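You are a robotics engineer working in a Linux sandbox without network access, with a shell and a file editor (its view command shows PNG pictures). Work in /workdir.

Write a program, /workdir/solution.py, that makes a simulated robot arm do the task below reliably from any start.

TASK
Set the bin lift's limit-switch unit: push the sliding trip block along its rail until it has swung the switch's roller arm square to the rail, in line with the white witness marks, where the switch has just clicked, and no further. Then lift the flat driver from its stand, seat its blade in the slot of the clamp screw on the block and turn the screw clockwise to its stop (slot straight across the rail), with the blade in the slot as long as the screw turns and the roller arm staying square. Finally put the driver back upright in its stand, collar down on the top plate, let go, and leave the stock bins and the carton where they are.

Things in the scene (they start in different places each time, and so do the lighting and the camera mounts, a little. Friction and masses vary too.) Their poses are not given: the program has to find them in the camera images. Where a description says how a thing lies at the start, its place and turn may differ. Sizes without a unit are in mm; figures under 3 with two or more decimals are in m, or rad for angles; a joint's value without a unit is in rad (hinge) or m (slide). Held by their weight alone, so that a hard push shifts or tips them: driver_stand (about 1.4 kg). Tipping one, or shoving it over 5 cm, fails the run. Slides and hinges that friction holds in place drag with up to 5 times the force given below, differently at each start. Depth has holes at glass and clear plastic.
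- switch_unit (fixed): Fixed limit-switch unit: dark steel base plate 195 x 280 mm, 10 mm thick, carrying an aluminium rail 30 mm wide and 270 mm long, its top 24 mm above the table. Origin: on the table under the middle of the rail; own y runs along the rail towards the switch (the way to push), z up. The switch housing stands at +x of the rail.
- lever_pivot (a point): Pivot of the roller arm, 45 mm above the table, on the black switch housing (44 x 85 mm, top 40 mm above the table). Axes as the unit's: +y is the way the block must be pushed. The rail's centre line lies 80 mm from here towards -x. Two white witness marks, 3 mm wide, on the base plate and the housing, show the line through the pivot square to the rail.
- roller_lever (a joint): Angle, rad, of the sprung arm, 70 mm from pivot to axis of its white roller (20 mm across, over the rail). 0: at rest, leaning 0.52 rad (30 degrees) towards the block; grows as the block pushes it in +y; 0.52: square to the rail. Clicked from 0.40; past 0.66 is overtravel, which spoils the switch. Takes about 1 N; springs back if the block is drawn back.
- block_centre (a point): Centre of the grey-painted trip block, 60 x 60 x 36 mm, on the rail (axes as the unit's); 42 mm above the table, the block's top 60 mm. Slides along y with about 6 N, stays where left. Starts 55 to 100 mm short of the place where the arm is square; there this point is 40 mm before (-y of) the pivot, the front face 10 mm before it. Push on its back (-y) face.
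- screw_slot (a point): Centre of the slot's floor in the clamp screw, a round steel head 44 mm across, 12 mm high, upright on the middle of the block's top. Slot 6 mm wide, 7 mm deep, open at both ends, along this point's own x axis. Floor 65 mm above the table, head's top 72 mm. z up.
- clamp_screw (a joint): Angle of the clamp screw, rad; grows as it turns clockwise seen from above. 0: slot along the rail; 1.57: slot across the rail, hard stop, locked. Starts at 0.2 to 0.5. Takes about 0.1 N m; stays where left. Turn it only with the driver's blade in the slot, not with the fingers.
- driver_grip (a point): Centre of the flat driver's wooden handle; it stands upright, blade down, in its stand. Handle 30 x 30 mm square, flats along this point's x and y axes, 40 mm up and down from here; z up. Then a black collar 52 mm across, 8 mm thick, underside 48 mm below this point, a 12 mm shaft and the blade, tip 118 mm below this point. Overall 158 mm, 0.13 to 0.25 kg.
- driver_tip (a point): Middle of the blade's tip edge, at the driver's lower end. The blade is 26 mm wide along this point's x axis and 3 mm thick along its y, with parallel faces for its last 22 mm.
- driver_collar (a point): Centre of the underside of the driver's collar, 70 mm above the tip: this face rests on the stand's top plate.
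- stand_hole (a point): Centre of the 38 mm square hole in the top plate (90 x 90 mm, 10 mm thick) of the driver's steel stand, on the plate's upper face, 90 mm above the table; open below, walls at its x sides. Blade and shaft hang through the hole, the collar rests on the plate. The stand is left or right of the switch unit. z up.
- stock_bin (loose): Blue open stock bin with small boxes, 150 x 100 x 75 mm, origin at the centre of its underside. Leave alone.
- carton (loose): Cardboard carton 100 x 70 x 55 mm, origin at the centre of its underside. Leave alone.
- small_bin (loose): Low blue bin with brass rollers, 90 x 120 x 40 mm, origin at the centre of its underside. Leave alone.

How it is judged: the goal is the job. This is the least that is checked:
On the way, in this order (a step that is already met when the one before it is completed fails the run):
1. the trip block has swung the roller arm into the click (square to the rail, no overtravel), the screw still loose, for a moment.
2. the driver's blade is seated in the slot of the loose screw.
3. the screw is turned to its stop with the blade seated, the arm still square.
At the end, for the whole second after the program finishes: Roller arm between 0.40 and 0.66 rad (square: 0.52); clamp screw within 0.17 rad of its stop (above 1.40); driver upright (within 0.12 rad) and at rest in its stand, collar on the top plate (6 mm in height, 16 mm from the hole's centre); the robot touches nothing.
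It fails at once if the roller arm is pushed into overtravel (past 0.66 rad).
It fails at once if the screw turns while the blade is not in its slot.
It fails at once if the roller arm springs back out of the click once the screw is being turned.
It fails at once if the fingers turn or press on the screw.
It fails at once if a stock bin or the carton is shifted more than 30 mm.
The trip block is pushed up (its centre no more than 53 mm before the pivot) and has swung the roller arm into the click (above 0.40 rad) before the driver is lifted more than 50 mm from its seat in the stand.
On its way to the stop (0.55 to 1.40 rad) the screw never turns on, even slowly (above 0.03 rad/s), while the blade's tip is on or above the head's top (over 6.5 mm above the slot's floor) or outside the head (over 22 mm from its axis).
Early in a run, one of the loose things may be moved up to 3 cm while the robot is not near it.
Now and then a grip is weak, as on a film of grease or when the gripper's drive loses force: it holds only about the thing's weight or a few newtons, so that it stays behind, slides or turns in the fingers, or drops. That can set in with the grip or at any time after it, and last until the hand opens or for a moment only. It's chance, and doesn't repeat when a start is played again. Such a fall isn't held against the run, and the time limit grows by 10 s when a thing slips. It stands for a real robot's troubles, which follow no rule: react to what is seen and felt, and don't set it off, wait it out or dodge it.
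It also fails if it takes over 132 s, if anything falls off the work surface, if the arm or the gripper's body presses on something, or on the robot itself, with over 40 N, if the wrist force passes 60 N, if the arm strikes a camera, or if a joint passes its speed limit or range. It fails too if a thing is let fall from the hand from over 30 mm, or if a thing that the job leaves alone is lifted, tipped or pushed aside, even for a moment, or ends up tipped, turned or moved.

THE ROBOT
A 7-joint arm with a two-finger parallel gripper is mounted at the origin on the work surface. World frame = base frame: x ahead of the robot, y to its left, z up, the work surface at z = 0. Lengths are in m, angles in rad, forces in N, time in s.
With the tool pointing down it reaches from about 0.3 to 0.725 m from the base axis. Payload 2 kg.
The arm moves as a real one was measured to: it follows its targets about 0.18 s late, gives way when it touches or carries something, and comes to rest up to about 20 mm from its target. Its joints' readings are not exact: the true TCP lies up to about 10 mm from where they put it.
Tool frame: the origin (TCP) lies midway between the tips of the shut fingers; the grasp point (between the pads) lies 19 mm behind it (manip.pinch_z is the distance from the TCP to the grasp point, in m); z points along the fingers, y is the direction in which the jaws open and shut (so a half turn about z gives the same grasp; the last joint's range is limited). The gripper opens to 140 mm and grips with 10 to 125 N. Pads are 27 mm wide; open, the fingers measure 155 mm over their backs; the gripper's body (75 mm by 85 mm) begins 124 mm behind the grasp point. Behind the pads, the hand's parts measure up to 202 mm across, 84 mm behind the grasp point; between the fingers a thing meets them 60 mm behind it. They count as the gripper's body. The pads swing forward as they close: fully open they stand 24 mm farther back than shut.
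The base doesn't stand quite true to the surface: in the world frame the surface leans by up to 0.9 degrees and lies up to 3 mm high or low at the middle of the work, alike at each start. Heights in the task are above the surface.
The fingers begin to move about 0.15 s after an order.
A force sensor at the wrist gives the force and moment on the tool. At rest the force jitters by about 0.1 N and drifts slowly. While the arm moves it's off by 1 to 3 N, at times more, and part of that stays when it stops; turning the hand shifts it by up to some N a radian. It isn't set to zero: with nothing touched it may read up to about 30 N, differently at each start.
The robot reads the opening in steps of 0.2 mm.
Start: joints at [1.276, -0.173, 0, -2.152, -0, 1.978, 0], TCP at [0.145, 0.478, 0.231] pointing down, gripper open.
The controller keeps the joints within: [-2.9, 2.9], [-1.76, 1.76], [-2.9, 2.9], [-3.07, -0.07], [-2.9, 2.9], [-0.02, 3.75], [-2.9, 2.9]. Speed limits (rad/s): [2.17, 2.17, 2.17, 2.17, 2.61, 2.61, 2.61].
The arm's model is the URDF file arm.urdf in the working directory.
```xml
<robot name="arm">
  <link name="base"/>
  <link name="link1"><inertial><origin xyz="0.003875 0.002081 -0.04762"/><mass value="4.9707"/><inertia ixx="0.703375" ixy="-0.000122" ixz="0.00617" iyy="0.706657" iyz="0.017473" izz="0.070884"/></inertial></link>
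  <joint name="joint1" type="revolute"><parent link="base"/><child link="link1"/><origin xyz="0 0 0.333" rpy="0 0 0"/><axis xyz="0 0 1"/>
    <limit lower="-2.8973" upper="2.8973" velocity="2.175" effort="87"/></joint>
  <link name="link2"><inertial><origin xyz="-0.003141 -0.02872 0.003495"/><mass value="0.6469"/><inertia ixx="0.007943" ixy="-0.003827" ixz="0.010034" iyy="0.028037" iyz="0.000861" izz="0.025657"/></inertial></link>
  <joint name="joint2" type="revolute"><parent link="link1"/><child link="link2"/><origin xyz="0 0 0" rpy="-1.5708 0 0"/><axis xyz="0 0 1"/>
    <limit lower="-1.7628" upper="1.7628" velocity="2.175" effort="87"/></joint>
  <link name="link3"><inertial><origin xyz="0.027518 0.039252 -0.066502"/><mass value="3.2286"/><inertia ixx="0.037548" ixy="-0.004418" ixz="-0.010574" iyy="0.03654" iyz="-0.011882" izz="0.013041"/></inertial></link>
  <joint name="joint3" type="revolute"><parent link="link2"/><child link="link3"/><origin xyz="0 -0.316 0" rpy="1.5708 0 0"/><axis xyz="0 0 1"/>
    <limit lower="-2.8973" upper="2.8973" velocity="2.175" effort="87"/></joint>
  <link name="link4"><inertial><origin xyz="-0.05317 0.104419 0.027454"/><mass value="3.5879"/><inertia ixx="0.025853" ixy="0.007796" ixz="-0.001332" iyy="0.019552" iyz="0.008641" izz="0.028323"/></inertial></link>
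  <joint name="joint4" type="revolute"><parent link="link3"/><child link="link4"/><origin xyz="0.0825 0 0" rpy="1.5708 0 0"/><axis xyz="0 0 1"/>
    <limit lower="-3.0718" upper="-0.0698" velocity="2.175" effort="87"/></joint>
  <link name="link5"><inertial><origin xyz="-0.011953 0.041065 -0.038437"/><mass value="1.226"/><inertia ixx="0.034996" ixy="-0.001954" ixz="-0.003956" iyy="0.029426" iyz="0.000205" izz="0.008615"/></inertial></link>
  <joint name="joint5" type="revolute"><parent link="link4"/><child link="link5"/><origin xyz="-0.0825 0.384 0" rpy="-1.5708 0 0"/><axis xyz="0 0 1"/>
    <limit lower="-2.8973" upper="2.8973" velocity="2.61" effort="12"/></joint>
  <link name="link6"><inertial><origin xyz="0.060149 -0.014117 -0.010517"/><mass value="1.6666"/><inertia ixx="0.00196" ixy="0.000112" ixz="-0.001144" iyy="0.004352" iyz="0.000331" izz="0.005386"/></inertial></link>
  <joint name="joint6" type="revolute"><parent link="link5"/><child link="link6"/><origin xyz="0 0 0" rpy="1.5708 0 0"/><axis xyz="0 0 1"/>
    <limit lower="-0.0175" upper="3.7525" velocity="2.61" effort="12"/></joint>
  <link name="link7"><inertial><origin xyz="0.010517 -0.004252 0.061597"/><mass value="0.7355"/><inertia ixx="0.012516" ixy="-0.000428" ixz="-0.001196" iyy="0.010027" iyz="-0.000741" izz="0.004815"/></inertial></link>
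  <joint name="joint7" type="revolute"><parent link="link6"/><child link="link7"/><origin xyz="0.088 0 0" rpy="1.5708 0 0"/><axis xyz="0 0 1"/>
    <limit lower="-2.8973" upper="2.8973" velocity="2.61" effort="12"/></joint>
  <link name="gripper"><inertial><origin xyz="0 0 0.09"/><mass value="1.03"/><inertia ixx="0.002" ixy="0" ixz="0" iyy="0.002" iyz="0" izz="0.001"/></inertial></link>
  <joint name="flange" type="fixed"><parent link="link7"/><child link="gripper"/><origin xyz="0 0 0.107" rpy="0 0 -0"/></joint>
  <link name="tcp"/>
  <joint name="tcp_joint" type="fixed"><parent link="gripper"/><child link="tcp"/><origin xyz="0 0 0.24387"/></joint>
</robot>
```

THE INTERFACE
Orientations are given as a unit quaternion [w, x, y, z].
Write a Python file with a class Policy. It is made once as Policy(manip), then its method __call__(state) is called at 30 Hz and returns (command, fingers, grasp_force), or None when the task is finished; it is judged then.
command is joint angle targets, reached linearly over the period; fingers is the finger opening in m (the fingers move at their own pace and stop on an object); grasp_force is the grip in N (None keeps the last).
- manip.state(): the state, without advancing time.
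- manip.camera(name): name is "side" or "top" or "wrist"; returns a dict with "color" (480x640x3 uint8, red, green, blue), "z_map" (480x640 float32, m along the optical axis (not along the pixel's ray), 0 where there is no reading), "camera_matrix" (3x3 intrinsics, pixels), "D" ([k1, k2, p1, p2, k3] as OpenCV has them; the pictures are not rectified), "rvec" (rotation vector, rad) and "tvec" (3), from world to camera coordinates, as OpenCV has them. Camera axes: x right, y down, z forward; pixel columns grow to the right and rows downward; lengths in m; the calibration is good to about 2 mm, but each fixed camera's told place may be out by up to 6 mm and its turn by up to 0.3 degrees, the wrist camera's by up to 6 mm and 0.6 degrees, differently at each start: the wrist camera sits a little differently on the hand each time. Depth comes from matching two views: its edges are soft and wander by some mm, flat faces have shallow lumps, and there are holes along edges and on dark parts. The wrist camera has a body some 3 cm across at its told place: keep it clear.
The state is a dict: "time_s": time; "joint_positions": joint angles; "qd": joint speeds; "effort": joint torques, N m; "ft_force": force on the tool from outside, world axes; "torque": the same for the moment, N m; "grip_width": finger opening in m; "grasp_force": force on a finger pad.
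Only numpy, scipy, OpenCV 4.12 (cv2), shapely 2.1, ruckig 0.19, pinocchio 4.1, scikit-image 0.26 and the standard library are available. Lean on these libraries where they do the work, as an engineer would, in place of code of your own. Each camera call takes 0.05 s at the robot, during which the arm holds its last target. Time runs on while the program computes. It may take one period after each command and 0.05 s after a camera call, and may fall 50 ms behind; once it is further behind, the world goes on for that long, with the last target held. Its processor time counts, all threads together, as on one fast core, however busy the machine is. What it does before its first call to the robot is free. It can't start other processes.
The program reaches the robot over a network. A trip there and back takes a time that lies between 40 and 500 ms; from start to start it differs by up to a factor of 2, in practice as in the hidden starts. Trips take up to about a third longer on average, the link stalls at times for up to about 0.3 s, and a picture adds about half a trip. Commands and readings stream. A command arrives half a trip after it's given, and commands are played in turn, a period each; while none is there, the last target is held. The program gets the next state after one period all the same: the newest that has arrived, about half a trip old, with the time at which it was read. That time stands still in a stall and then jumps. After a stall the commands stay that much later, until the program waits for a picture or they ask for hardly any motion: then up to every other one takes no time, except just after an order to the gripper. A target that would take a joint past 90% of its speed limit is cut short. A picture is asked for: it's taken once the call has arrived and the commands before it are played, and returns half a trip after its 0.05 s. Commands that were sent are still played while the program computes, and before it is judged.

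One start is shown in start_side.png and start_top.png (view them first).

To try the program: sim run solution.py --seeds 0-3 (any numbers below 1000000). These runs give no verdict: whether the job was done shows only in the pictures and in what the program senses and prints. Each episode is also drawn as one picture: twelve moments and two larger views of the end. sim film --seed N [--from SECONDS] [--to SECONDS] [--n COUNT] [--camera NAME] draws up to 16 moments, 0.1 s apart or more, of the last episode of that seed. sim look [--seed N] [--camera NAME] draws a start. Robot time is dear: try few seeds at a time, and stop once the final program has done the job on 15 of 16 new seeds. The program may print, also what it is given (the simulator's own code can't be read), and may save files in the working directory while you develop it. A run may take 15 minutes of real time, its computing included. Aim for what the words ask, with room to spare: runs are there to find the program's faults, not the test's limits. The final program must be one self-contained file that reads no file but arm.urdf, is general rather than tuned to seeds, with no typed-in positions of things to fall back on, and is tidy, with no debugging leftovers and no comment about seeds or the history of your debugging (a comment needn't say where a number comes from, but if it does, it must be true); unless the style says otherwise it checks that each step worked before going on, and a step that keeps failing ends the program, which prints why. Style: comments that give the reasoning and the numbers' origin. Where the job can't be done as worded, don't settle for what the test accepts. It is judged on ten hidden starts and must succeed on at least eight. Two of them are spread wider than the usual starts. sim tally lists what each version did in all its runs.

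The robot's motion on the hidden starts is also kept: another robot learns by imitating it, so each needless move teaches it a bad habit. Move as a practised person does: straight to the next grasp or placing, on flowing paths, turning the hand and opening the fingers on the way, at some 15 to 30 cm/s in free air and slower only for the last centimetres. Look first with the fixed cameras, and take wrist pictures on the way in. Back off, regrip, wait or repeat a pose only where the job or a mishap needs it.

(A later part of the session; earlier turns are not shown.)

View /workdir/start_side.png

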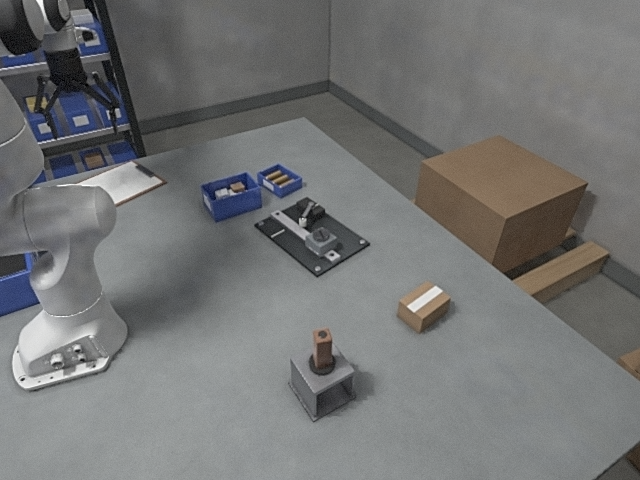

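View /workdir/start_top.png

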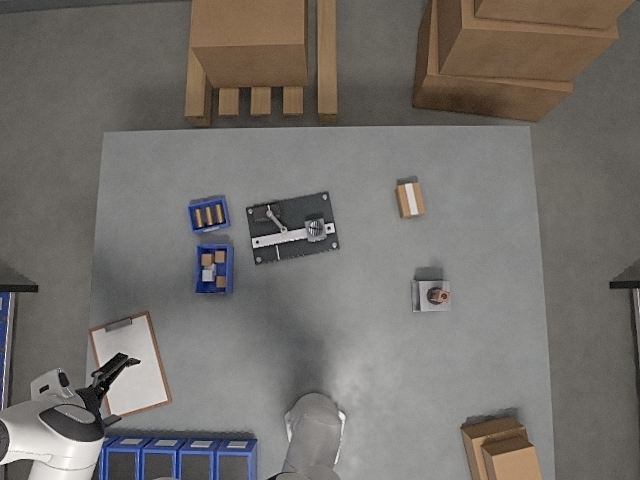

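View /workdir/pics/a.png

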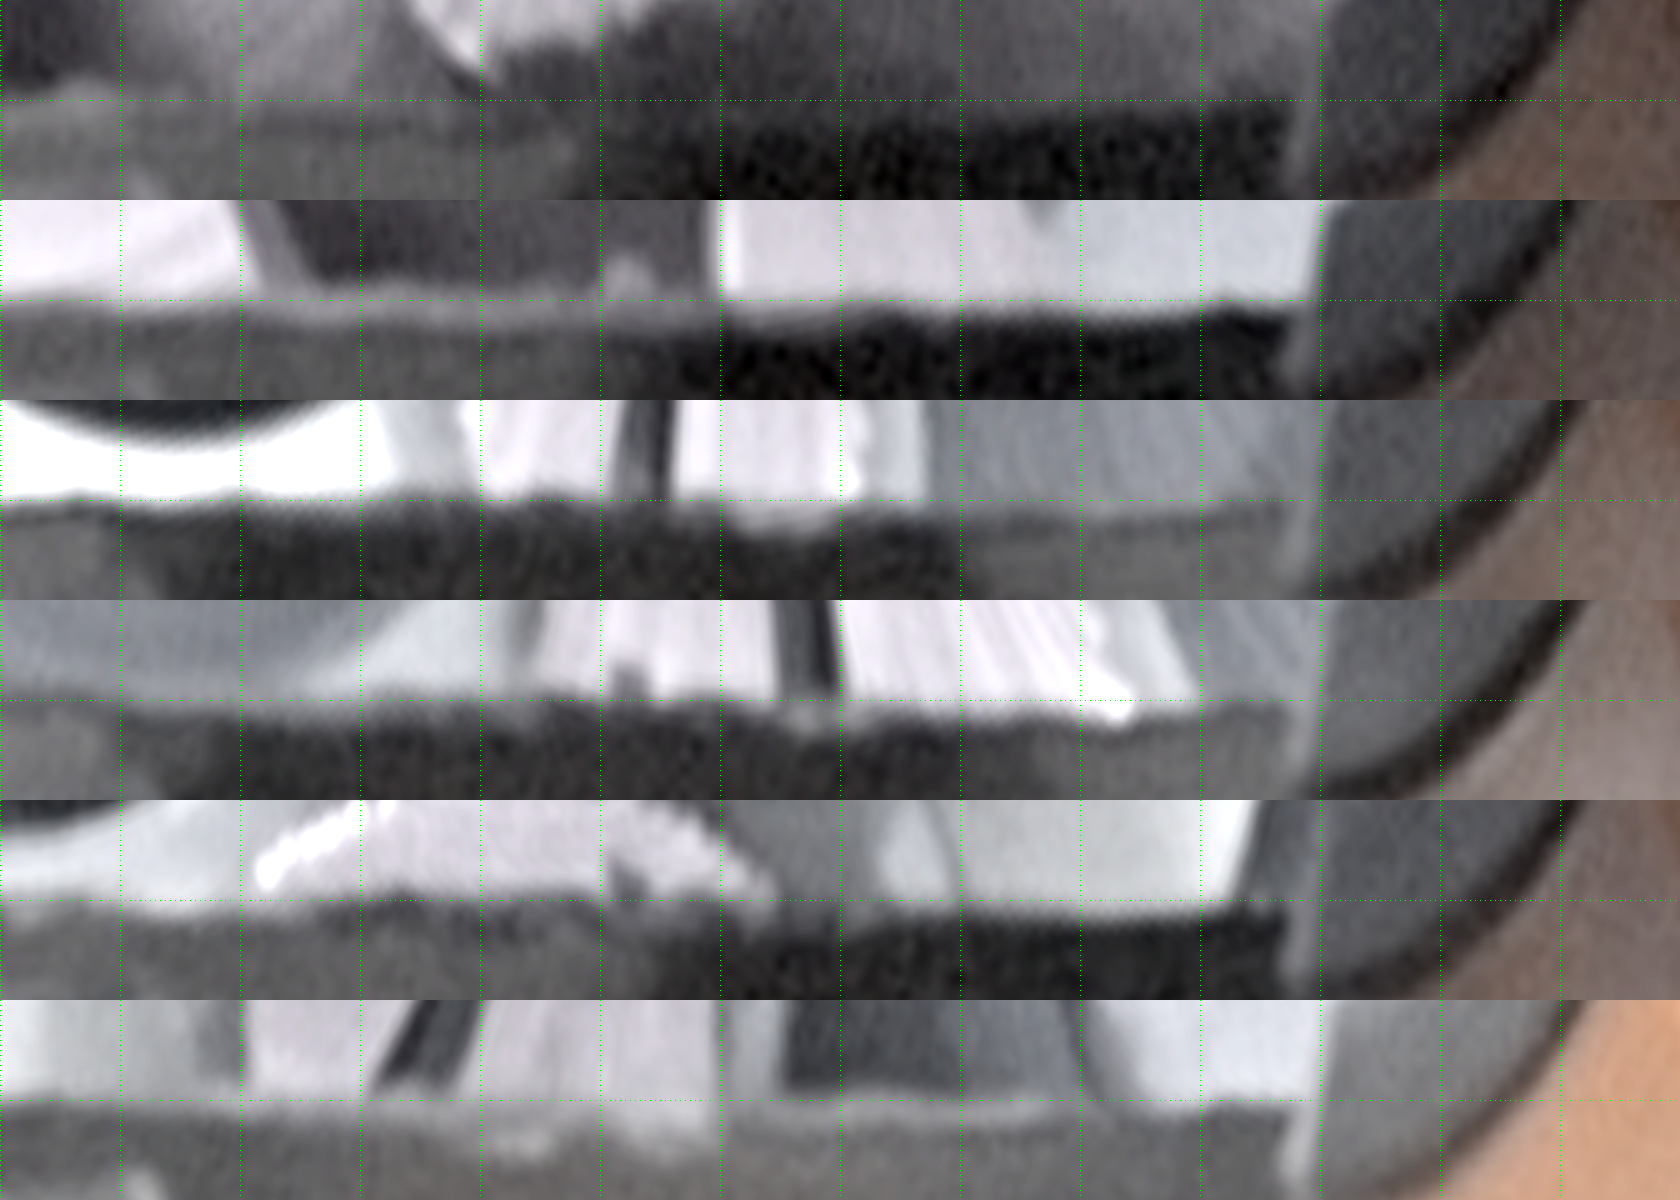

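```bash
cd /workdir; python3 - <<'E'
s=open('dev/p2_vision.py').read()
a=s.index('def driver_outlines'); b=s.index('def refine_driver')
s=s[:a]+'''def driver_outlines(eye):
    """Outlines of the driver seen from above its handle: those that shadows and fingers do not shift.

    Measured in wrist pictures: a steel cap 16 mm across on the handle; the collar's rim appears at 25.6 mm.
    """
    return [circle((0, 0, 40.6), 8, +1, WOOD, 48),
            facing(circle((0, 0, -40), 25.6, +1, count=120), eye, False),
            facing(circle((0, 0, -48), 25.6, +1, count=120), eye, True),
            line((-15, -9, -40), (-15, 9, -40), -X, -1, WOOD),
            line((15, -9, 38), (15, 9, 38), X, -1, WOOD)]


'''+s[b:]
s=s.replace('circle((x, y, 14), 8, -1) for x in (-51, 114) for y in (-126, 126)','circle((x, y, 14.5), 8, -1) for x in (-55, 108) for y in (-125, 125)')
s=s.replace('(abs(x - 32) < 97)','(abs(x - 27) < 97)').replace('(abs(x - 32) < 112)','(abs(x - 27) < 112)')
s=s.replace('''            return np.r_[misses(values) * weights, 0.5 * (values - start) / spread, surface(values) if surface else []]
''','''            # A Cauchy loss on the measurements alone: wrong matches give way, the expectation does not.
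            errors = np.r_[misses(values), surface(values) if surface else []] / (reach / 3)
            errors = np.sign(errors) * np.sqrt(np.log1p(errors ** 2))
            errors[:len(weights)] *= weights
            return np.r_[errors, (values - start) / spread]
''').replace('''x_scale=spread, loss="cauchy", f_scale=reach / 4, max_nfev=8,
                                   ftol=1e-3).x''','''x_scale=spread, method="lm", ftol=1e-3).x''')
a=s.index('    best = (0, None)'); b=s.index('def fixed_outlines')
s=s[:a]+'''
    def match(degrees):
        x, y = np.moveaxis(grid @ frame(turn=np.radians(degrees) * Z)[:2, :2], 2, 0)
        # Plate and housing sizes are the text's; where they lie was measured in wrist pictures.
        level = np.select([(abs(x - 88) < 22) & (abs(y - 72) < 42), (abs(x) < 15) & (abs(y) < 135),
                           (abs(x - 27) < 97) & (abs(y) < 140), (abs(x - 27) < 112) & (abs(y) < 155)], [3, 2, 1, 0], -1)
        pattern = (level[..., None] == np.arange(4)).astype(np.float32)
        _, score, _, (column, row) = cv2.minMaxLoc(cv2.matchTemplate(shares, pattern / pattern.sum(), cv2.TM_CCORR))
        return score, degrees, (row, column)

    _, rough, _ = max(map(match, range(-180, 180, 12)))
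    score, degrees, index = max(map(match, range(rough - 8, rough + 9, 2)))
    if score < 0.45:
        raise Failure("the switch unit is not in the top picture")
    return frame([*(corner + cell * (np.array(index) + half + 0.5)), 0], np.radians(degrees) * Z)


'''+s[b:]
open('dev/p2_vision.py','w').write(s)
E
cat > dev/p3_arm.py <<'E'

# ---------------------------------------------------------------- the arm

# One stretch of a path: where to, how fast, and how far before its end the next stretch sets in.
Leg = namedtuple("Leg", "pose speed blend", defaults=(0.28, 0.0))


class Arm:
    """Kinematics in the table's frame, and joint targets that make the soft arm follow a reference.

    The arm acts as springs and dampers (one set at the joints, one at the flange) that pull against
    dry friction, which alone leaves it some 6 mm short. Each target is therefore set ahead of the
    reference by the stretch that yields the torque needed. The numbers were fitted to recorded
    targets, angles and torques of this arm.
    """

    JOINT_SPRINGS = np.diag([40.0, 30, 50, 25, 35, 25, 10])
    FLANGE_SPRINGS = np.diag([400.0] * 3 + [15] * 3)
    JOINT_DAMPERS = np.diag([4.0, 6, 5, 5, 3, 2, 1])
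    FLANGE_DAMPERS = np.diag([35.0] * 3 + [2] * 3)
    FRICTION = np.array([0.786, 0.558, 0.659, 0.570, 0.706, 0.730, 0.441])
    FRICTION_PER_LOAD = 0.016
    SAG_FORCE = 2.94
    SAG_TORQUE = np.array([0.11, -0.19, 0.12, -0.52, 0.10, -0.30, 0.05])

    def __init__(self):
        self.model = pin.buildModelFromUrdf("arm.urdf")
        self.data = self.model.createData()
        self.base = np.eye(4)  # the base in the table's frame
        self.twist, self.rise = np.zeros(3), 0.0  # by how much the hand's true tilt and height differ from the readings
        self.reference = self.target = None
        self.rate = np.zeros(7)
        self.sliding = np.zeros(7)  # the share of each joint's friction that is taken up, -1 to 1
        self.learned = np.zeros(7)  # torque that the model has been seen to miss
        self.load = np.zeros(3)  # force that the hand is to exert

    def pose(self, joints):
        pin.framesForwardKinematics(self.model, self.data, joints)
        pose = self.base @ self.data.oMf[self.model.getFrameId("tcp")].homogeneous
        # The readings' error lies in the joints, so it swings round with the first one.
        pose[:3, :3] = pin.exp3(pin.exp3(joints[0] * Z) @ self.twist) @ pose[:3, :3]
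        pose[2, 3] += self.rise
        return pose

    def trim(self, joints, true_pose):
        """Correct the kinematics so that they give a pose that a wrist picture has shown."""
        believed = self.pose(joints)
        self.twist += pin.exp3(-joints[0] * Z) @ pin.log3(true_pose[:3, :3] @ believed[:3, :3].T)
        self.rise += true_pose[2, 3] - believed[2, 3]

    def jacobian(self, joints, link="tcp"):
        return pin.computeFrameJacobian(self.model, self.data, joints, self.model.getFrameId(link), pin.LOCAL_WORLD_ALIGNED)

    def solve(self, pose, joints):
        """Joints near the given ones for a pose. The spare third joint is left to rest in its friction."""
        ease = np.diag([1, 1, 0.01, 1, 1, 1, 1])
        for _ in range(8):
            now, jacobian = self.pose(joints), self.jacobian(joints)
            error = np.r_[pose[:3, 3] - now[:3, 3], pin.log3(pose[:3, :3] @ now[:3, :3].T)]
            if abs(error).max() < 1e-7:
                break
            joints = joints + ease @ jacobian.T @ np.linalg.solve(jacobian @ ease @ jacobian.T + 1e-6 * np.eye(6), error)
        return joints

    def plan(self, legs, joints):
        """Joint references, one per period, along legs that overlap so as to round the corners."""
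        here, roll, begin, pieces = self.pose(joints), joints[6], 0, []
        start = here
        for leg in legs:
            shift, turn = leg.pose[:3, 3] - here[:3, 3], pin.log3(leg.pose[:3, :3] @ here[:3, :3].T)
            roll += np.arctan2(*leg.pose[1::-1, 3]) - np.arctan2(*here[1::-1, 3])
            if abs(roll - turn[2]) > np.pi and length(turn) > 2:  # the last joint has to go the long way round
                turn *= 1 - 2 * np.pi / length(turn)
            roll -= turn[2]
            progress = self.profile(length(shift), length(turn), leg.speed)
            pieces.append((begin, progress, shift, turn))
            begin += np.searchsorted(progress, 1 - (leg.blend + 1e-9) / max(length(shift), 0.05 * length(turn), 1e-6))
            here = leg.pose
        path = []
        for tick in range(1, max(begin + len(progress) for begin, progress, _, _ in pieces)):
            pose = start.copy()
            for begin, progress, shift, turn in pieces:
                share = progress[min(max(tick - begin, 0), len(progress) - 1)]
                pose[:3, 3] += share * shift
                pose[:3, :3] = pin.exp3(share * turn) @ pose[:3, :3]
            joints = self.solve(pose, joints)
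            path.append(joints)
        return np.array(path)

    @staticmethod
    def profile(distance, angle, speed):
        """Jerk-limited progress from 0 to 1 at every period. A radian of turn counts as 0.25 m."""
        size = max(distance, 0.25 * angle, 0.5 * MM)
        request, motion = ruckig.InputParameter(1), ruckig.Trajectory(1)
        request.current_position, request.target_position = [0], [size]
        request.max_velocity, request.max_acceleration, request.max_jerk = [speed], [0.7], [min(3.0, 25 * speed)]
        ruckig.Ruckig(1).calculate(request, motion)
        times = np.linspace(0, motion.duration, int(motion.duration / PERIOD) + 2)
        return np.array([motion.at_time(t)[0][0] for t in times]) / size

    def feasible(self, path):
        inside = (path > self.model.lowerPositionLimit + 0.05) & (path < self.model.upperPositionLimit - 0.05)
        return inside.all() and (abs(np.diff(path, axis=0)) < 0.85 * PERIOD * self.model.velocityLimit).all()

    def statics(self, joints):
        """Stiffness, damping, friction, and the torque needed to stand still under the load."""
        flange = self.jacobian(joints, "gripper")
        gravity = pin.computeGeneralizedGravity(self.model, self.data, joints)
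        return (self.JOINT_SPRINGS + flange.T @ self.FLANGE_SPRINGS @ flange,
                self.JOINT_DAMPERS + flange.T @ self.FLANGE_DAMPERS @ flange,
                self.FRICTION + self.FRICTION_PER_LOAD * abs(gravity),
                self.SAG_FORCE * flange[2] + self.SAG_TORQUE + self.learned + self.load @ self.jacobian(joints)[:3])

    def compliance(self, direction):
        """How far the fingertips give way per newton along a direction."""
        lever = direction @ self.jacobian(self.reference)[:3]
        return lever @ np.linalg.solve(self.statics(self.reference)[0], lever)

    def follow(self, joints):
        """Advance the reference by one period."""
        rate = (joints - self.reference) / PERIOD
        # Friction is taken up within the first 0.2 mrad of travel, and over no less than two periods.
        self.sliding = np.clip(self.sliding + np.clip((joints - self.reference) / 2e-4, -0.5, 0.5), -1, 1)
        stiffness, damping, friction, torque = self.statics(joints)
        torque += friction * self.sliding + damping @ rate + pin.crba(self.model, self.data, joints) @ (rate - self.rate) / PERIOD
        self.reference, self.rate = joints, rate
        self.target = joints + np.linalg.solve(stiffness, torque)

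    def restart(self, joints, learn):
        """Take the reference up from where the arm has come to rest, so that the next move is a true relative one."""
        stiffness, _, friction, torque = self.statics(joints)
        held = stiffness @ (self.target - joints) - torque
        if learn:
            # A joint that slid to a stop holds exactly its friction; what else it holds is the model's error.
            missed = 0.7 * np.clip(held - friction * self.sliding, -0.4, 0.4) * (abs(self.sliding) == 1)
            self.learned += missed
            held -= missed
        self.reference, self.rate, self.sliding = joints, np.zeros(7), np.clip(held / friction, -1, 1)

E
cat > dev/p4_job.py <<'E'

# ---------------------------------------------------------------- the job

DOWN = frame(turn=np.pi * X)  # turns an upright frame into that of a hand pointing down
OPEN = 75 * MM  # 22 mm of room on either side of the handle
GRIP = 80.0  # the 1.1 N m put on the screw's stop prises 27 mm pads apart with 41 N
DRIVER_WEIGHT = 1.9  # the middle of the text's 0.13 to 0.25 kg
CRUISE = 0.215  # fingertip height that clears the tallest thing, the standing driver (178 mm)
CARRY = STAND_TOP + 22 * MM  # height of the blade's tip that clears the stand and the bins (75 mm)
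HOVER = HEAD_TOP + 10 * MM  # height of the blade's tip for the last look at the slot
BLADE_PLAY = 0.116  # turn of a centred 26 x 3 mm blade until it meets the walls of a 6 mm slot


class Dropped(Exception):
    """The driver is no longer in the hand."""


class Policy:
    def __init__(self, manip):
        self.manip, self.arm = manip, Arm()
        self.state, self.recent = None, deque(maxlen=5)
        self.fingers = 0.0  # shut, to push the block with
        self.delay = 0.0  # from giving a command to reading its effect
        self.mount = None  # the wrist camera in the hand's frame
        self.unit = self.stand = None
        self.in_hand = None  # the driver in the hand's frame, while it is held
        self.slipped = False  # whether the present grip has been seen or felt to give
        self.job = self.run()

    def __call__(self, state):
        self.state = state
        self.recent.append(state)
        try:
            next(self.job)
        except StopIteration:
            return None
        except Failure as failure:
            print(f"Stopped: {failure}.")
            return None
        return self.arm.target, self.fingers, GRIP

    def run(self):
        self.survey()
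        yield from self.set_block()
        yield from self.take_driver()
        yield from self.lock_screw()
        yield from self.return_driver()

    # ------------------------------------------------------------ sensing and moving

    @property
    def joints(self):
        return np.array(self.state["joint_positions"])

    @property
    def hand(self):
        return self.arm.pose(self.joints)

    @property
    def aim(self):
        return self.arm.pose(self.arm.reference)

    def felt(self, name):
        return np.mean([state[name] for state in self.recent], axis=0)

    def survey(self):
        """Find the table, the unit and the stand with the fixed cameras."""
        self.arm.reference = self.arm.target = self.joints
        top, side = (View(name, self.manip.camera(name)) for name in ("top", "side"))
        tilts = []
        for view in (top, side):
            levelling = view.levelling(0.5 * X)
            view.pose = levelling @ view.pose
            tilts.append(pin.log3(levelling[:3, :3]))
        self.arm.base = frame(0.5 * X, np.mean(tilts, axis=0)) @ frame(-0.5 * X)
        pose = find_unit(top)
        self.unit, self.stand = Unit(pose, block_from_depth(top, pose), None), find_stand(top, side)

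    def look(self, free=True):
        """A wrist picture in the table's frame. It also shows the hand's true tilt and height."""
        asked = self.state["time_s"]
        view = View("wrist", self.manip.camera("wrist"))
        self.state = self.manip.state()
        if self.mount is None:
            self.mount = inverse(self.hand) @ self.arm.base @ view.pose
            view.pose = self.mount
            self.mount = shifted(self.mount, -finger_offset(view))
            # A picture takes a trip and a half plus 0.05 s; the arm adds about 0.1 s to a trip.
            self.delay = (self.state["time_s"] - asked - 0.05) / 1.5 + 0.1
        view.pose = self.hand @ self.mount
        self.arm.trim(self.joints, view.levelling(self.hand[:3, 3]) @ self.hand)
        view.pose = self.hand @ self.mount
        if free:
            self.arm.restart(self.joints, learn=True)
        return view

    def move(self, *legs, until=None):
        """Follow the legs; return whether `until` cut the move short."""
        path = self.arm.plan(legs, self.arm.reference)
        if not self.arm.feasible(path):
            raise Failure("a pose that the job needs is out of the arm's range")
        for joints in path:
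            if until and until():
                yield from self.brake()
                return True
            self.arm.follow(joints)
            yield
        yield from self.hold(3 * PERIOD)
        return False

    def brake(self):
        rate = self.arm.rate
        for share in np.linspace(0.85, 0, 7):
            self.arm.follow(self.arm.reference + share * rate * PERIOD)
            yield

    def hold(self, seconds, until=None):
        for _ in range(round(seconds / PERIOD)):
            if until and until():
                return True
            self.arm.follow(self.arm.reference)
            yield
        return False

    # ------------------------------------------------------------ the block

    def set_block(self):
        """Push the block with the side of the shut fingers, the camera leading so that it sees the roller arm."""
        def behind(height):
            # Half a pad (13.5 mm) and a gap of 12 mm behind the block.
            return self.unit.pose @ frame((0, self.unit.block - BLOCK_HALF - 25.5 * MM, height), -np.pi / 2 * Z) @ DOWN

        yield from self.move(Leg(behind(CRUISE), blend=0.12), Leg(behind(0.15), 0.15))
        self.unit = measure_unit(self.look(), self.unit.pose)
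        yield from self.move(Leg(behind(40 * MM), 0.2))  # midway between the rail and the block's top
        goal = BLOCK_SET - BLOCK_HALF
        for _ in range(5):
            yield from self.push(goal)
            view = self.look(free=False)
            self.unit = measure_unit(view, self.unit.pose)
            short = BLOCK_SET - self.unit.block
            if short < 2.5 * MM:  # 0.035 rad at the roller arm, under a third of what the switch allows
                break
            goal = self.finger_front() + short
        else:
            raise Failure("the trip block does not slide up to the switch")
        self.check_lever(view)
        pushing = self.arm.load
        for share in np.linspace(0.85, 0, 7):
            self.arm.load = share * pushing
            yield from self.hold(PERIOD)

    def finger_front(self):
        """How far along the rail the leading side of the fingers is, where it meets the block."""
        side = np.array([(-13.5, 0, 0), (-13.5, 0, -20)]) * MM
        return transform(inverse(self.unit.pose) @ self.hand, side)[:, 1].max()

    def push(self, goal):
        """Advance the fingers along the rail up to the goal, and never past it.

        The arm gives way by several centimetres under the block's drag, so each advance goes first into
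        making up for the force felt and only then into moving the reference; that keeps the hand upright.
        Advances whose effect cannot have been read yet count as made, so the delay causes no overshoot.
        """
        along = self.unit.pose[:3, 1]
        unloaded = self.felt("ft_force") + self.arm.load
        pending = deque(maxlen=round((self.delay + 0.25) / PERIOD))
        speed, last_time = 0.0, None
        for _ in range(round(12 / PERIOD)):
            left = goal - self.finger_front()
            if left < 0.7 * MM:
                break
            drag = (unloaded - self.felt("ft_force")) @ along
            if drag > 45:  # the text allows for 30 N of drag, and 60 N at the wrist
                raise Failure("the trip block is jammed")
            stalled, last_time = self.state["time_s"] == last_time, self.state["time_s"]
            speed = np.clip(4 * (left - sum(pending)), 0, 0.5 * speed if stalled else min(0.07, speed + 0.3 * PERIOD))
            pending.append(speed * PERIOD)
            give = self.arm.compliance(along)
            taken_up = np.clip((0.85 * drag - 1 - self.arm.load @ along) * give, 0, 0.9 * pending[-1])
            self.arm.load = self.arm.load + along * taken_up / give
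            self.arm.follow(self.arm.solve(shifted(self.aim, (pending[-1] - taken_up) * along), self.arm.reference))
            yield
        yield from self.hold(2 * PERIOD)

    def check_lever(self, view):
        """The roller arm must be in the click (0.40 to 0.66 rad); where the hand hides it, the block's place tells."""
        angle = measure_lever(view, self.unit)
        if not 0.40 < angle < 0.66:
            raise Failure(f"the roller arm stands at {angle:.2f} rad, not square")

    # ------------------------------------------------------------ the driver

    def grasp_for(self, driver):
        """The hand with its pads on the middle of the handle's y flats: that centres the blade across its thickness."""
        return driver @ frame(-self.manip.pinch_z * Z) @ DOWN

    def holding_tip_at(self, tip):
        """The hand's pose that puts the blade's tip at a pose."""
        return tip @ frame(-TIP * Z) @ inverse(self.in_hand)

    @property
    def tip(self):
        return self.hand @ self.in_hand @ frame(TIP * Z)

    def hand_empty(self):
        return self.state["grip_width"] < 20 * MM

    def close_fingers(self):
        self.fingers = 0.0
        yield from self.hold(2.0, until=lambda: self.recent[-3]["grip_width"] < 33 * MM)
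        self.in_hand, self.slipped = None, False

    def look_at_driver(self, free=True):
        """A wrist picture, from which the driver's place in the hand is brought up to date."""
        view = self.look(free)
        driver = None if self.hand_empty() else held_driver(view, self.hand)
        if driver is None:
            raise Dropped
        before, self.in_hand = self.in_hand, inverse(self.hand) @ driver
        if before is not None and length(self.in_hand[:3, 3] - before[:3, 3]) > 2 * MM:
            self.slipped = True
        return view

    def take_driver(self):
        seat = self.stand @ frame(-COLLAR_UNDER * Z)
        back = self.aim @ frame(12 * MM * X)
        yield from self.move(Leg(back, 0.1, blend=8 * MM), Leg(at_height(back, CRUISE), blend=CRUISE - 0.09),
                             Leg(at_height(self.grasp_for(seat), CRUISE)))
        view = self.look()
        self.stand = measure_stand(view, self.stand)
        driver = standing_driver(view, self.stand @ frame(-COLLAR_UNDER * Z))
        grasp = self.grasp_for(frame(driver[:3, 3], heading(driver) * Z))
        yield from self.move(Leg(at_height(grasp, self.aim[2, 3]), 0.1, blend=10 * MM), Leg(grasp, 0.15))
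        yield from self.close_fingers()
        self.arm.load = DRIVER_WEIGHT * Z
        yield from self.move(Leg(shifted(grasp, (CARRY - (driver[2, 3] + TIP)) * Z), 0.2))
        self.look_at_driver()

    def slot(self):
        """The slot's pose, its x the way round that keeps the hand's last joint near the middle of its range."""
        return slot_pose(self.unit)

    def lock_screw(self):
        over = self.holding_tip_at(at_height(self.slot(), CARRY))
        yield from self.move(Leg(over, blend=25 * MM), Leg(shifted(over, (HOVER - CARRY) * Z), 0.08))
        for across in np.array([0, 0, 1.5, -1.5, 3, -3]) * MM:
            self.unit = measure_unit(self.look_at_driver(), self.unit.pose)
            seated = self.holding_tip_at(self.slot() @ frame(across * Y))
            yield from self.move(Leg(shifted(seated, 11 * MM * Z), 0.03, blend=1 * MM), Leg(shifted(seated, -5 * MM * Z), 0.025))
            self.unit = measure_unit(self.look_at_driver(free=False), self.unit.pose)
            if self.tip[2, 3] < SLOT_FLOOR + 2.5 * MM:
                break
            yield from self.move(Leg(shifted(seated, 13 * MM * Z), 0.05))
        else:
            raise Failure("the blade does not go into the slot")
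        yield from self.turn_screw()
        view = self.look_at_driver()
        self.unit = measure_unit(view, self.unit.pose)
        self.check_lever(view)

    def turn_screw(self):
        axis, start = self.slot()[:3, 3], self.aim
        to_stop = nearest(heading(self.tip) - heading(self.unit.pose), SCREW_STOP - self.unit.screw, np.pi)
        centre = axis + (start @ self.in_hand @ frame(TIP * Z) - self.tip)[:3, 3]

        def turned(angle):
            return frame(centre, -angle * Z) @ frame(-centre) @ start

        yield from self.move(Leg(turned(to_stop + BLADE_PLAY - 0.1), 0.2, blend=2 * MM), Leg(turned(to_stop + BLADE_PLAY + 0.045), 0.06))
        yield from self.hold(self.delay)
        self.at_stop()
        free = turned(to_stop + 0.03)
        yield from self.move(Leg(free, 0.1, blend=1 * MM), Leg(shifted(free, (HOVER - SLOT_FLOOR + 5 * MM) * Z), 0.06))

    def at_stop(self):
        pass

    def return_driver(self):
        over = self.holding_tip_at(at_height(self.stand, CARRY))
        yield from self.move(Leg(at_height(self.aim, over[2, 3]), 0.15, blend=25 * MM), Leg(over))
        self.stand = measure_stand(self.look_at_driver(), self.stand)
        home = self.holding_tip_at(self.stand @ frame((TIP - COLLAR_UNDER) * Z))
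        yield from self.move(Leg(at_height(home, self.aim[2, 3]), 0.05, blend=2 * MM), Leg(shifted(home, 8 * MM * Z), 0.12, blend=3 * MM),
                             Leg(shifted(home, -4 * MM * Z), 0.03))
        yield from self.hold(self.delay)
        self.fingers, self.arm.load = OPEN, np.zeros(3)
        yield from self.hold(0.3)
        yield from self.move(Leg(at_height(self.aim, CRUISE), 0.2))
        driver = standing_driver(self.look(), self.stand @ frame(-COLLAR_UNDER * Z))
E
sed -i 's/^        back = self.aim @ frame(12/        self.fingers = 0.0\n&/' dev/p4_job.py
python3 - <<'E'
s=open('/workdir/dev/p2_vision.py').read()
s=s.replace('''def finger_offset(view, hand):
    """How far from where they are the shut fingers appear, in the hand's frame: the camera's error there."""
    points = view.points(hand)''','''def finger_offset(view):
    """How far from their true place the shut fingers appear in a view in the hand's frame: the camera's error."""
    points = view.points()''')
a=s.index('def measure_stand'); b=s.index('def driver_distance')
s=s[:a]+'''def measure_stand(view, guess):
    """Pose of the stand's hole from a wrist picture, in which the hand may hide part of the top plate."""
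    points = view.points(guess)
    plate = largest_patch(points[(abs(points[:, 2]) < 3 * MM) & (length(points[:, :2], axis=1) < 0.12)], 3 * MM)
    if len(plate) < 300:
        raise Failure("the driver's stand is not in the wrist picture")
    # The square must cover the readings on the plate, and none of the lines of sight that pass it by.
    eye = transform(inverse(guess), view.pose[:3, 3])
    below = points[points[:, 2] < -20 * MM]
    passed = eye + (below - eye) * (eye[2] / (eye[2] - below[:, 2:]))
    centre, yaw, _ = enclosing_square(plate)
    passed = passed[length(passed[:, :2] - centre, axis=1) < 80 * MM]

    def place(v):
        return frame((v[0], v[1], 0), v[2] * Z)

    def conflicts(v):
        on, off = (abs(transform(inverse(place(v)), p)[:, :2]).max(1) - STAND_HALF for p in (plate, passed))
        return np.r_[np.maximum(on + MM, 0), np.minimum(off - MM, 0)] / MM

    return guess @ place(least_squares(conflicts, [*centre, nearest(yaw, 0, np.pi / 2)], method="lm", ftol=1e-3).x)


'''+s[b:]
s=s.replace('''(10 mm apart, 55 mm high in wrist pictures), or None if hidden."""''','''(10 mm apart, 54 mm high in wrist pictures); if hidden, from the block."""''').replace('return angle if matched > 0.5 else None','return angle if matched > 0.5 else expected')
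open('/workdir/dev/p2_vision.py','w').write(s)
s=open('/workdir/dev/p4_job.py').read()
s=s.replace('''        self.fingers = 0.0
        back =''','''
        def open_when_clear():
            if self.aim[2, 3] > 0.13:
                self.fingers = OPEN

        back =''').replace("Leg(at_height(self.grasp_for(seat), CRUISE)))","Leg(at_height(self.grasp_for(seat), CRUISE)), until=open_when_clear)")
open('/workdir/dev/p4_job.py','w').write(s)
E
cat > dev/probe.py <<'E'


# ======== development instrumentation (not part of the solution) ========
import pickle, traceback, sys
np.set_printoptions(suppress=True, precision=2, linewidth=200)
_P = Policy
_me = None
def _ps(T): return None if T is None else '%s %s' % ((T[:3,3]*1e3).round(2), np.degrees(pin.log3(T[:3,:3])).round(2))
_al = View.align; _m = []
def _align(s,*a,**k):
    r=_al(s,*a,**k); _m.append(r[1]); return r
View.align=_align
_mu = measure_unit
def measure_unit(v,g):
    u=_mu(v,g); s='      unit %s blk %.2f screw %.3f m%.2f'%(_ps(u.pose),u.block*1e3,u.screw,_m[-1])
    if _me.in_hand is not None: s+='\n      TIP-in-slot '+_ps(inverse(slot_pose(u))@_me.tip)
    print(s); return u
_ml=measure_lever
def measure_lever(v,u):
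    a=_ml(v,u); print('      LEVER %.3f m%.2f'%(a,_m[-1])); return a
_ms=measure_stand
def measure_stand(v,g):
    a=_ms(v,g); print('      stand',_ps(a), 'tip-in-stand '+_ps(inverse(a)@_me.tip) if _me.in_hand is not None else ''); return a
_sd=standing_driver
def standing_driver(v,g):
    a=_sd(v,g); print('      STANDING',None if a is None else _ps(inverse(g)@a),'m%.2f'%_m[-1]); return a
_hd=held_driver
def held_driver(v,h,*k):
    a=_hd(v,h,*k); print('      held tip',None if a is None else _ps(DOWN@inverse(h)@a@frame(TIP*Z)),'m%.2f'%_m[-1]); return a
_fo=finger_offset
def finger_offset(v):
    a=_fo(v); print('      finger',a*1e3); return a
class _M:
    def __init__(s,m): s.m=m; s.pinch_z=m.pinch_z; s.pics=[]
    def state(s): return s.m.state()
    def camera(s,n):
        c=s.m.camera(n); s.pics.append(dict(c,name=n,i=len(_me.log))); return c
class Policy(_P):
    def __init__(s,m):
        global _me; _me=s; s.log=[]; super().__init__(_M(m))
    def look(s,*a,**k):
        ref=s.arm.reference; tw=s.arm.twist.copy(); sl=s.arm.sliding.copy(); le=s.arm.learned.copy()
        v=super().look(*a,**k); A,B=s.arm.pose(ref)@frame(.1*Z),s.hand@frame(.1*Z)
        s.manip.pics[-1].update(pose=v.pose,hand=s.hand,unit=tuple(s.unit),stand=s.stand,state=s.state,ref=ref,cmd=s.arm.target,sliding=sl,learned=le,load=s.arm.load,in_hand=s.in_hand)
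        f=sys._getframe(1); f=f.f_back if f.f_code.co_name=='look_at_driver' else f
        print('%.1f %s err'%(s.state['time_s'],f.f_code.co_name),(B-A)[:3,3]*1e3,'dq',((s.joints-ref)*1e3).round(1),'qd %.3f'%abs(s.state['qd']).max(),'dtw',np.degrees(s.arm.twist-tw)[:2],'rise %.1f'%(s.arm.rise*1e3),'w %.1f f %.0f'%(s.state['grip_width']*1e3,s.state['grasp_force']))
        return v
    def __call__(s,st):
        try: r=super().__call__(st)
        except Exception: traceback.print_exc(file=sys.stdout); r=None
        if r is None:
            tag='%04d'%(abs(s.manip.pics[0]['tvec'][0])*1e6%10000); print('tag',tag,'delay %.2f'%s.delay)
            pickle.dump((s.log,s.manip.pics),open('data/r%s.pkl'%tag,'wb'))
        else: s.log.append(dict(st,cmd=r[0],ref=s.arm.reference,load=s.arm.load,fingers=r[1]))
        return r
E
cat > dev/truth.py <<'E'
    def at_stop(s):
        print('  == under torque'); measure_unit(s.look_at_driver(free=False), s.unit.pose)
E
cat > dev/build.sh <<'E'
cd /workdir; cat dev/p1_head.py dev/p2_vision.py dev/p3_arm.py dev/p4_job.py > solution.py; cat solution.py dev/probe.py $1 > dev/run.py
E
sh dev/build.sh dev/truth.py; sed -i 's/if n<5: print(.  fing.*$/pass/' dev/t1.py; python3 dev/t1.py | grep -v '^  t' | cut -c1-170; sim run dev/run.py --seeds 3
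```

```text
0 (array([545.,  67.,   0.]), array([ 0.,  0., 10.])) -62 (array([523.52, 375.42,  90.  ]), array([0.  , 0.  , 5.62])) 0.11 0.54 0.06
1 (array([557., 145.,   0.]), array([0., 0., 6.])) -50 (array([365.25, 373.44,  90.  ]), array([ 0.  , -0.  , -1.64])) 0.10 0.52 0.06
2 (array([557., -35.,   0.]), array([  0.,  -0., -18.])) -38 (array([545.86, 401.12,  90.  ]), array([  0.  ,  -0.  , -16.96])) 0.10 0.53 0.05
3 (array([431.,  13.,   0.]), array([ 0., -0., -2.])) -54 (array([377.28, 367.91,  90.  ]), array([  0.  ,  -0.  , -11.13])) 0.08 0.52 0.05
4 (array([509.,  97.,   0.]), array([ 0., -0., -6.])) -58 (array([516.18, 458.61,  90.  ]), array([  0.  ,  -0.  , -10.11])) 0.08 0.51 0.06
5 (array([485., -29.,   0.]), array([0., 0., 0.])) -40 (array([ 311.97, -352.04,   90.  ]), array([  0.  ,  -0.  , -15.18])) 0.09 0.51 0.05
6 (array([521., -11.,   0.]), array([ 0.,  0., 16.])) -60 (array([ 444.88, -364.11,   90.  ]), array([ 0.  , -0.  , -6.33])) 0.08 0.52 0.10
7 (array([587., -47.,   0.]), array([  0.,  -0., -24.])) -53 (array([415.27, 228.99,  90.  ]), array([0. , 0. , 9.1])) 0.08 0.51 0.05
8 (array([569., 121.,   0.]), array([0., 0., 0.])) -71 (array([ 415.72, -444.22,   90.  ]), array([ 0.  , -0.  , -3.27])) 0.08 0.52 0.08
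9 (array([599.,  61.,   0.]), array([ 0., -0., -2.])) -39 (array([ 474.9 , -263.18,   90.  ]), array([ 0.  ,  0.  , 14.32])) 0.08 0.52 0.06
10 (array([515., -95.,   0.]), array([  0.,  -0., -40.])) -62 (array([397.46, 454.58,  90.  ]), array([ 0.  ,  0.  , 12.29])) 0.08 0.50 0.05
11 (array([479., -89.,   0.]), array([  0.,  -0., -20.])) -49 (array([ 380.7 , -431.51,   90.  ]), array([  0.  ,  -0.  , -13.81])) 0.08 0.50 0.06
1
   matched 1.00   matched 0.95   matched 1.00  unit (array([430.77,   8.9 ,   0.  ]), array([ 0.  , -0.  , -2.38])) raw [434.31   4.01   1.02] -53.55065301994 0.343108518
2
   matched 1.00   matched 0.92   matched 1.00  unit (array([431.5 ,  10.67,   0.  ]), array([ 0. , -0. , -2.1])) raw [433.33   8.7    1.25] -53.33774084363861 0.342871177
3
   matched 0.94   matched 0.88   matched 0.00  unit (array([431.94,  12.36,   0.  ]), array([ 0.  , -0.  , -1.92])) raw [432.6   11.8    1.57] -53.39655445781287 0.343356
4
   matched 0.98   matched 0.88   matched 1.00  unit (array([432.89,  13.72,   0.  ]), array([ 0.  , -0.  , -1.99])) raw [433.6   13.26   2.7 ] -18.775270062724026 0.34052
5
  stand (array([383.83, 372.67,  90.  ]), array([  0.  ,  -0.  , -11.72]))
   matched 0.93  drv (array([384.88, 373.35, 138.37]), array([ -0.07,  -0.15, -22.27]))
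6
  stand (array([383.91, 374.13,  90.  ]), array([  0.  ,  -0.  , -11.29]))
   matched 0.87  drv (array([385.07, 374.89, 138.43]), array([ -0.11,  -0.4 , -23.97]))
7
  stand (array([385.85, 363.91,  90.  ]), array([  0.  ,  -0.  , -15.15]))
   matched 0.67  held tip (array([   8.38,    0.25, -100.97]), array([ 0.08, -2.28, -0.03]))
8
  stand (array([397.29, 357.19,  90.  ]), array([  0.  ,  -0.  , -12.27]))
   matched 0.87  held tip (array([   9.21,   -0.51, -100.89]), array([-0.2 , -2.6 , -0.05]))
9
   matched 0.98   matched 0.99   matched 0.00  unit (array([432.91,  12.07,   0.  ]), array([ 0.  , -0.  , -2.41])) raw [440.63   9.22   3.67] -18.82434856985879 0.341079
   matched 0.98  held tip (array([   8.65,   -0.02, -100.99]), array([-0.05, -2.39,  0.  ]))
10
   matched 0.99   matched 0.99   matched 0.00  unit (array([433.28,  12.64,   0.  ]), array([ 0.  , -0.  , -2.26])) raw [439.64  10.37   3.78] -18.78829519975959 0.342440
   matched 0.93  held tip (array([   8.6 ,   -0.1 , -100.97]), array([-0.08, -2.35, -0.02]))
11
   matched 0.97   matched 0.94   matched 1.00  unit (array([433.45,  11.59,   0.  ]), array([ 0.  , -0.  , -2.22])) raw [439.1    8.07   3.55] -18.7771667550957 1.3487443
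   matched 0.90  held tip (array([   8.12,    0.06, -101.15]), array([ 0.03, -2.17, -0.06]))
12
   matched 1.00   matched 0.98   matched 1.00  unit (array([432.06,  10.95,   0.  ]), array([ 0.  , -0.  , -2.26])) raw [435.78   8.2    3.6 ] -18.65012466920073 0.346123
   matched 0.89  held tip (array([   9.28,   -0.39, -100.96]), array([-0.14, -2.59, -0.01]))
seed 3: ran (39.86 s, 0.63 s of it while the program computed)
  peaks (forces smoothed over 0.04 s; joint_speed as a share of its limit): {'wrist_N': 41.42, 'joint_speed': 0.63}
  printed:
          finger [ 1.36 -0.95  0.  ]
    5.0 set_block err [ 1.21 -0.97 -2.21] dq [-1.2 10.2  1.7  4.3 -2.1  3.7  5.6] qd 0.002 dtw [1.   0.76] rise -4.0 w 0.0 f 0
          unit [431.43  12.15   0.  ] [ 0.   -0.   -2.19] blk -53.56 screw 0.345 m0.93
    11.0 set_block err [ 1.57 -6.48  0.34] dq [ -3.6   0.7  -1.7   0.8 -23.8   2.8   8.9] qd 0.002 dtw [-0.38  0.01] rise -4.4 w -0.0 f 3
          unit [432.66  16.49   0.  ] [ 0.   -0.   -1.95] blk 16.03 screw 0.342 m0.90
    12.5 set_block err [ 1.68 -6.48  0.37] dq [ -3.5   0.6  -1.8   0.7 -23.7   2.9   8.7] qd 0.001 dtw [-0.01  0.01] rise -4.4 w 0.0 f 3
          unit [432.72  16.5    0.  ] [ 0.   -0.   -1.92] blk 19.25 screw 0.343 m0.89
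          LEVER 0.512 m0.83
    16.1 take_driver err [0.39 0.05 0.5 ] dq [ 1.   2.5 -1.5  4.5  0.  -3.5 -5.2] qd 0.001 dtw [0.58 0.33] rise -5.9 w 75.1 f 0
          stand [383.22 372.93  90.  ] [  0.    -0.   -11.55] 
          STANDING [1.25 0.81 0.29] [-0.11  0.02 -9.98] m0.87
    19.7 take_driver err [-0.75 -1.4   1.42] dq [-1.3 -4.8  1.1 -1.6 -0.9 -3.8  3. ] qd 0.002 dtw [-0.03 -0.03] rise -6.1 w 28.8 f 78
          held tip [ -1.17  -2.33 -98.78] [-0.52 -0.52  0.01] m0.96
    22.8 lock_screw err [-0.17  0.35 -2.45] dq [-1.3  3.2 -0.5 -3.5  3.1  6.  -0.6] qd 0.001 dtw [-0.42  0.4 ] rise -4.6 w 28.8 f 78
          held tip [ -2.23  -1.92 -98.85] [-0.39 -0.1  -0.02] m0.84
          unit [435.39  12.71   0.  ] [ 0.   -0.   -2.23] blk 19.24 screw 0.338 m0.98
          TIP-in-slot [ 0.74  4.94 16.05] [ 0.39  0.86 -0.1 ]
    25.0 lock_screw err [2.29 1.24 5.36] dq [ 1.3 -6.8 -0.3  6.9  1.8 -7.9 -1.1] qd 0.001 dtw [-0.04 -0.01] rise -4.7 w 28.8 f 78
          held tip [ -2.6   -1.88 -98.72] [-0.39  0.02 -0.08] m0.94
          unit [435.18  12.9    0.  ] [ 0.   -0.   -2.17] blk 19.16 screw 0.335 m0.99
          TIP-in-slot [ 1.55 -1.93  0.45] [-0.27 -0.08 -0.26]
      == under torque
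    28.9 at_stop err [1.84 1.8  5.39] dq [ 2.9 -9.2  1.3  4.5 -0.1 -7.1 -7.3] qd 0.001 dtw [ 0.38 -0.25] rise -4.6 w 28.8 f 78
          held tip [ -2.81  -2.01 -98.84] [-0.39  0.09 -0.01] m0.84
          unit [433.42  12.4    0.  ] [ 0.   -0.   -2.19] blk 19.29 screw 1.552 m0.95
          TIP-in-slot [ 2.62 -0.65  0.34] [ 0.45 -0.33 -9.59]
    30.9 lock_screw err [0.46 1.03 0.9 ] dq [ 0.9 -0.8  1.8  1.4  0.1 -1.1 -2.4] qd 0.001 dtw [0.03 0.05] rise -4.7 w 28.8 f 78
          held tip [ -2.64  -2.34 -98.86] [-0.53  0.04 -0.  ] m0.86
          unit [433.71  12.09   0.  ] [ 0.   -0.   -2.23] blk 19.26 screw 1.550 m0.95
          TIP-in-slot [ 0.93 -1.93 17.81] [-0.15  0.16 -2.57]
          LEVER 0.513 m0.95
    33.7 return_driver err [ 0.77 -0.17 -0.61] dq [ 0.2  2.9  0.9  2.  -3.5 -0.   7.4] qd 0.001 dtw [ 0.06 -0.15] rise -6.2 w 28.8 f 78
          held tip [ -1.1   -2.24 -98.74] [-0.48 -0.55  0.01] m0.95
          stand [394.59 365.15  90.  ] [  0.    -0.   -11.15] tip-in-stand [-10.3    5.78  19.98] [ 0.06 -0.73 -0.67]
    38.4 return_driver err [-0.22 -0.55  1.89] dq [-1.9 -3.5  1.3  0.7  0.3 -3.7 -1.8] qd 0.001 dtw [0.03 0.01] rise -6.0 w 75.1 f 0
          STANDING None m0.95
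    tag 4324 delay 0.40
seed 3 drawn, picture: /workdir/pics/film_15_3.png
1 run
```

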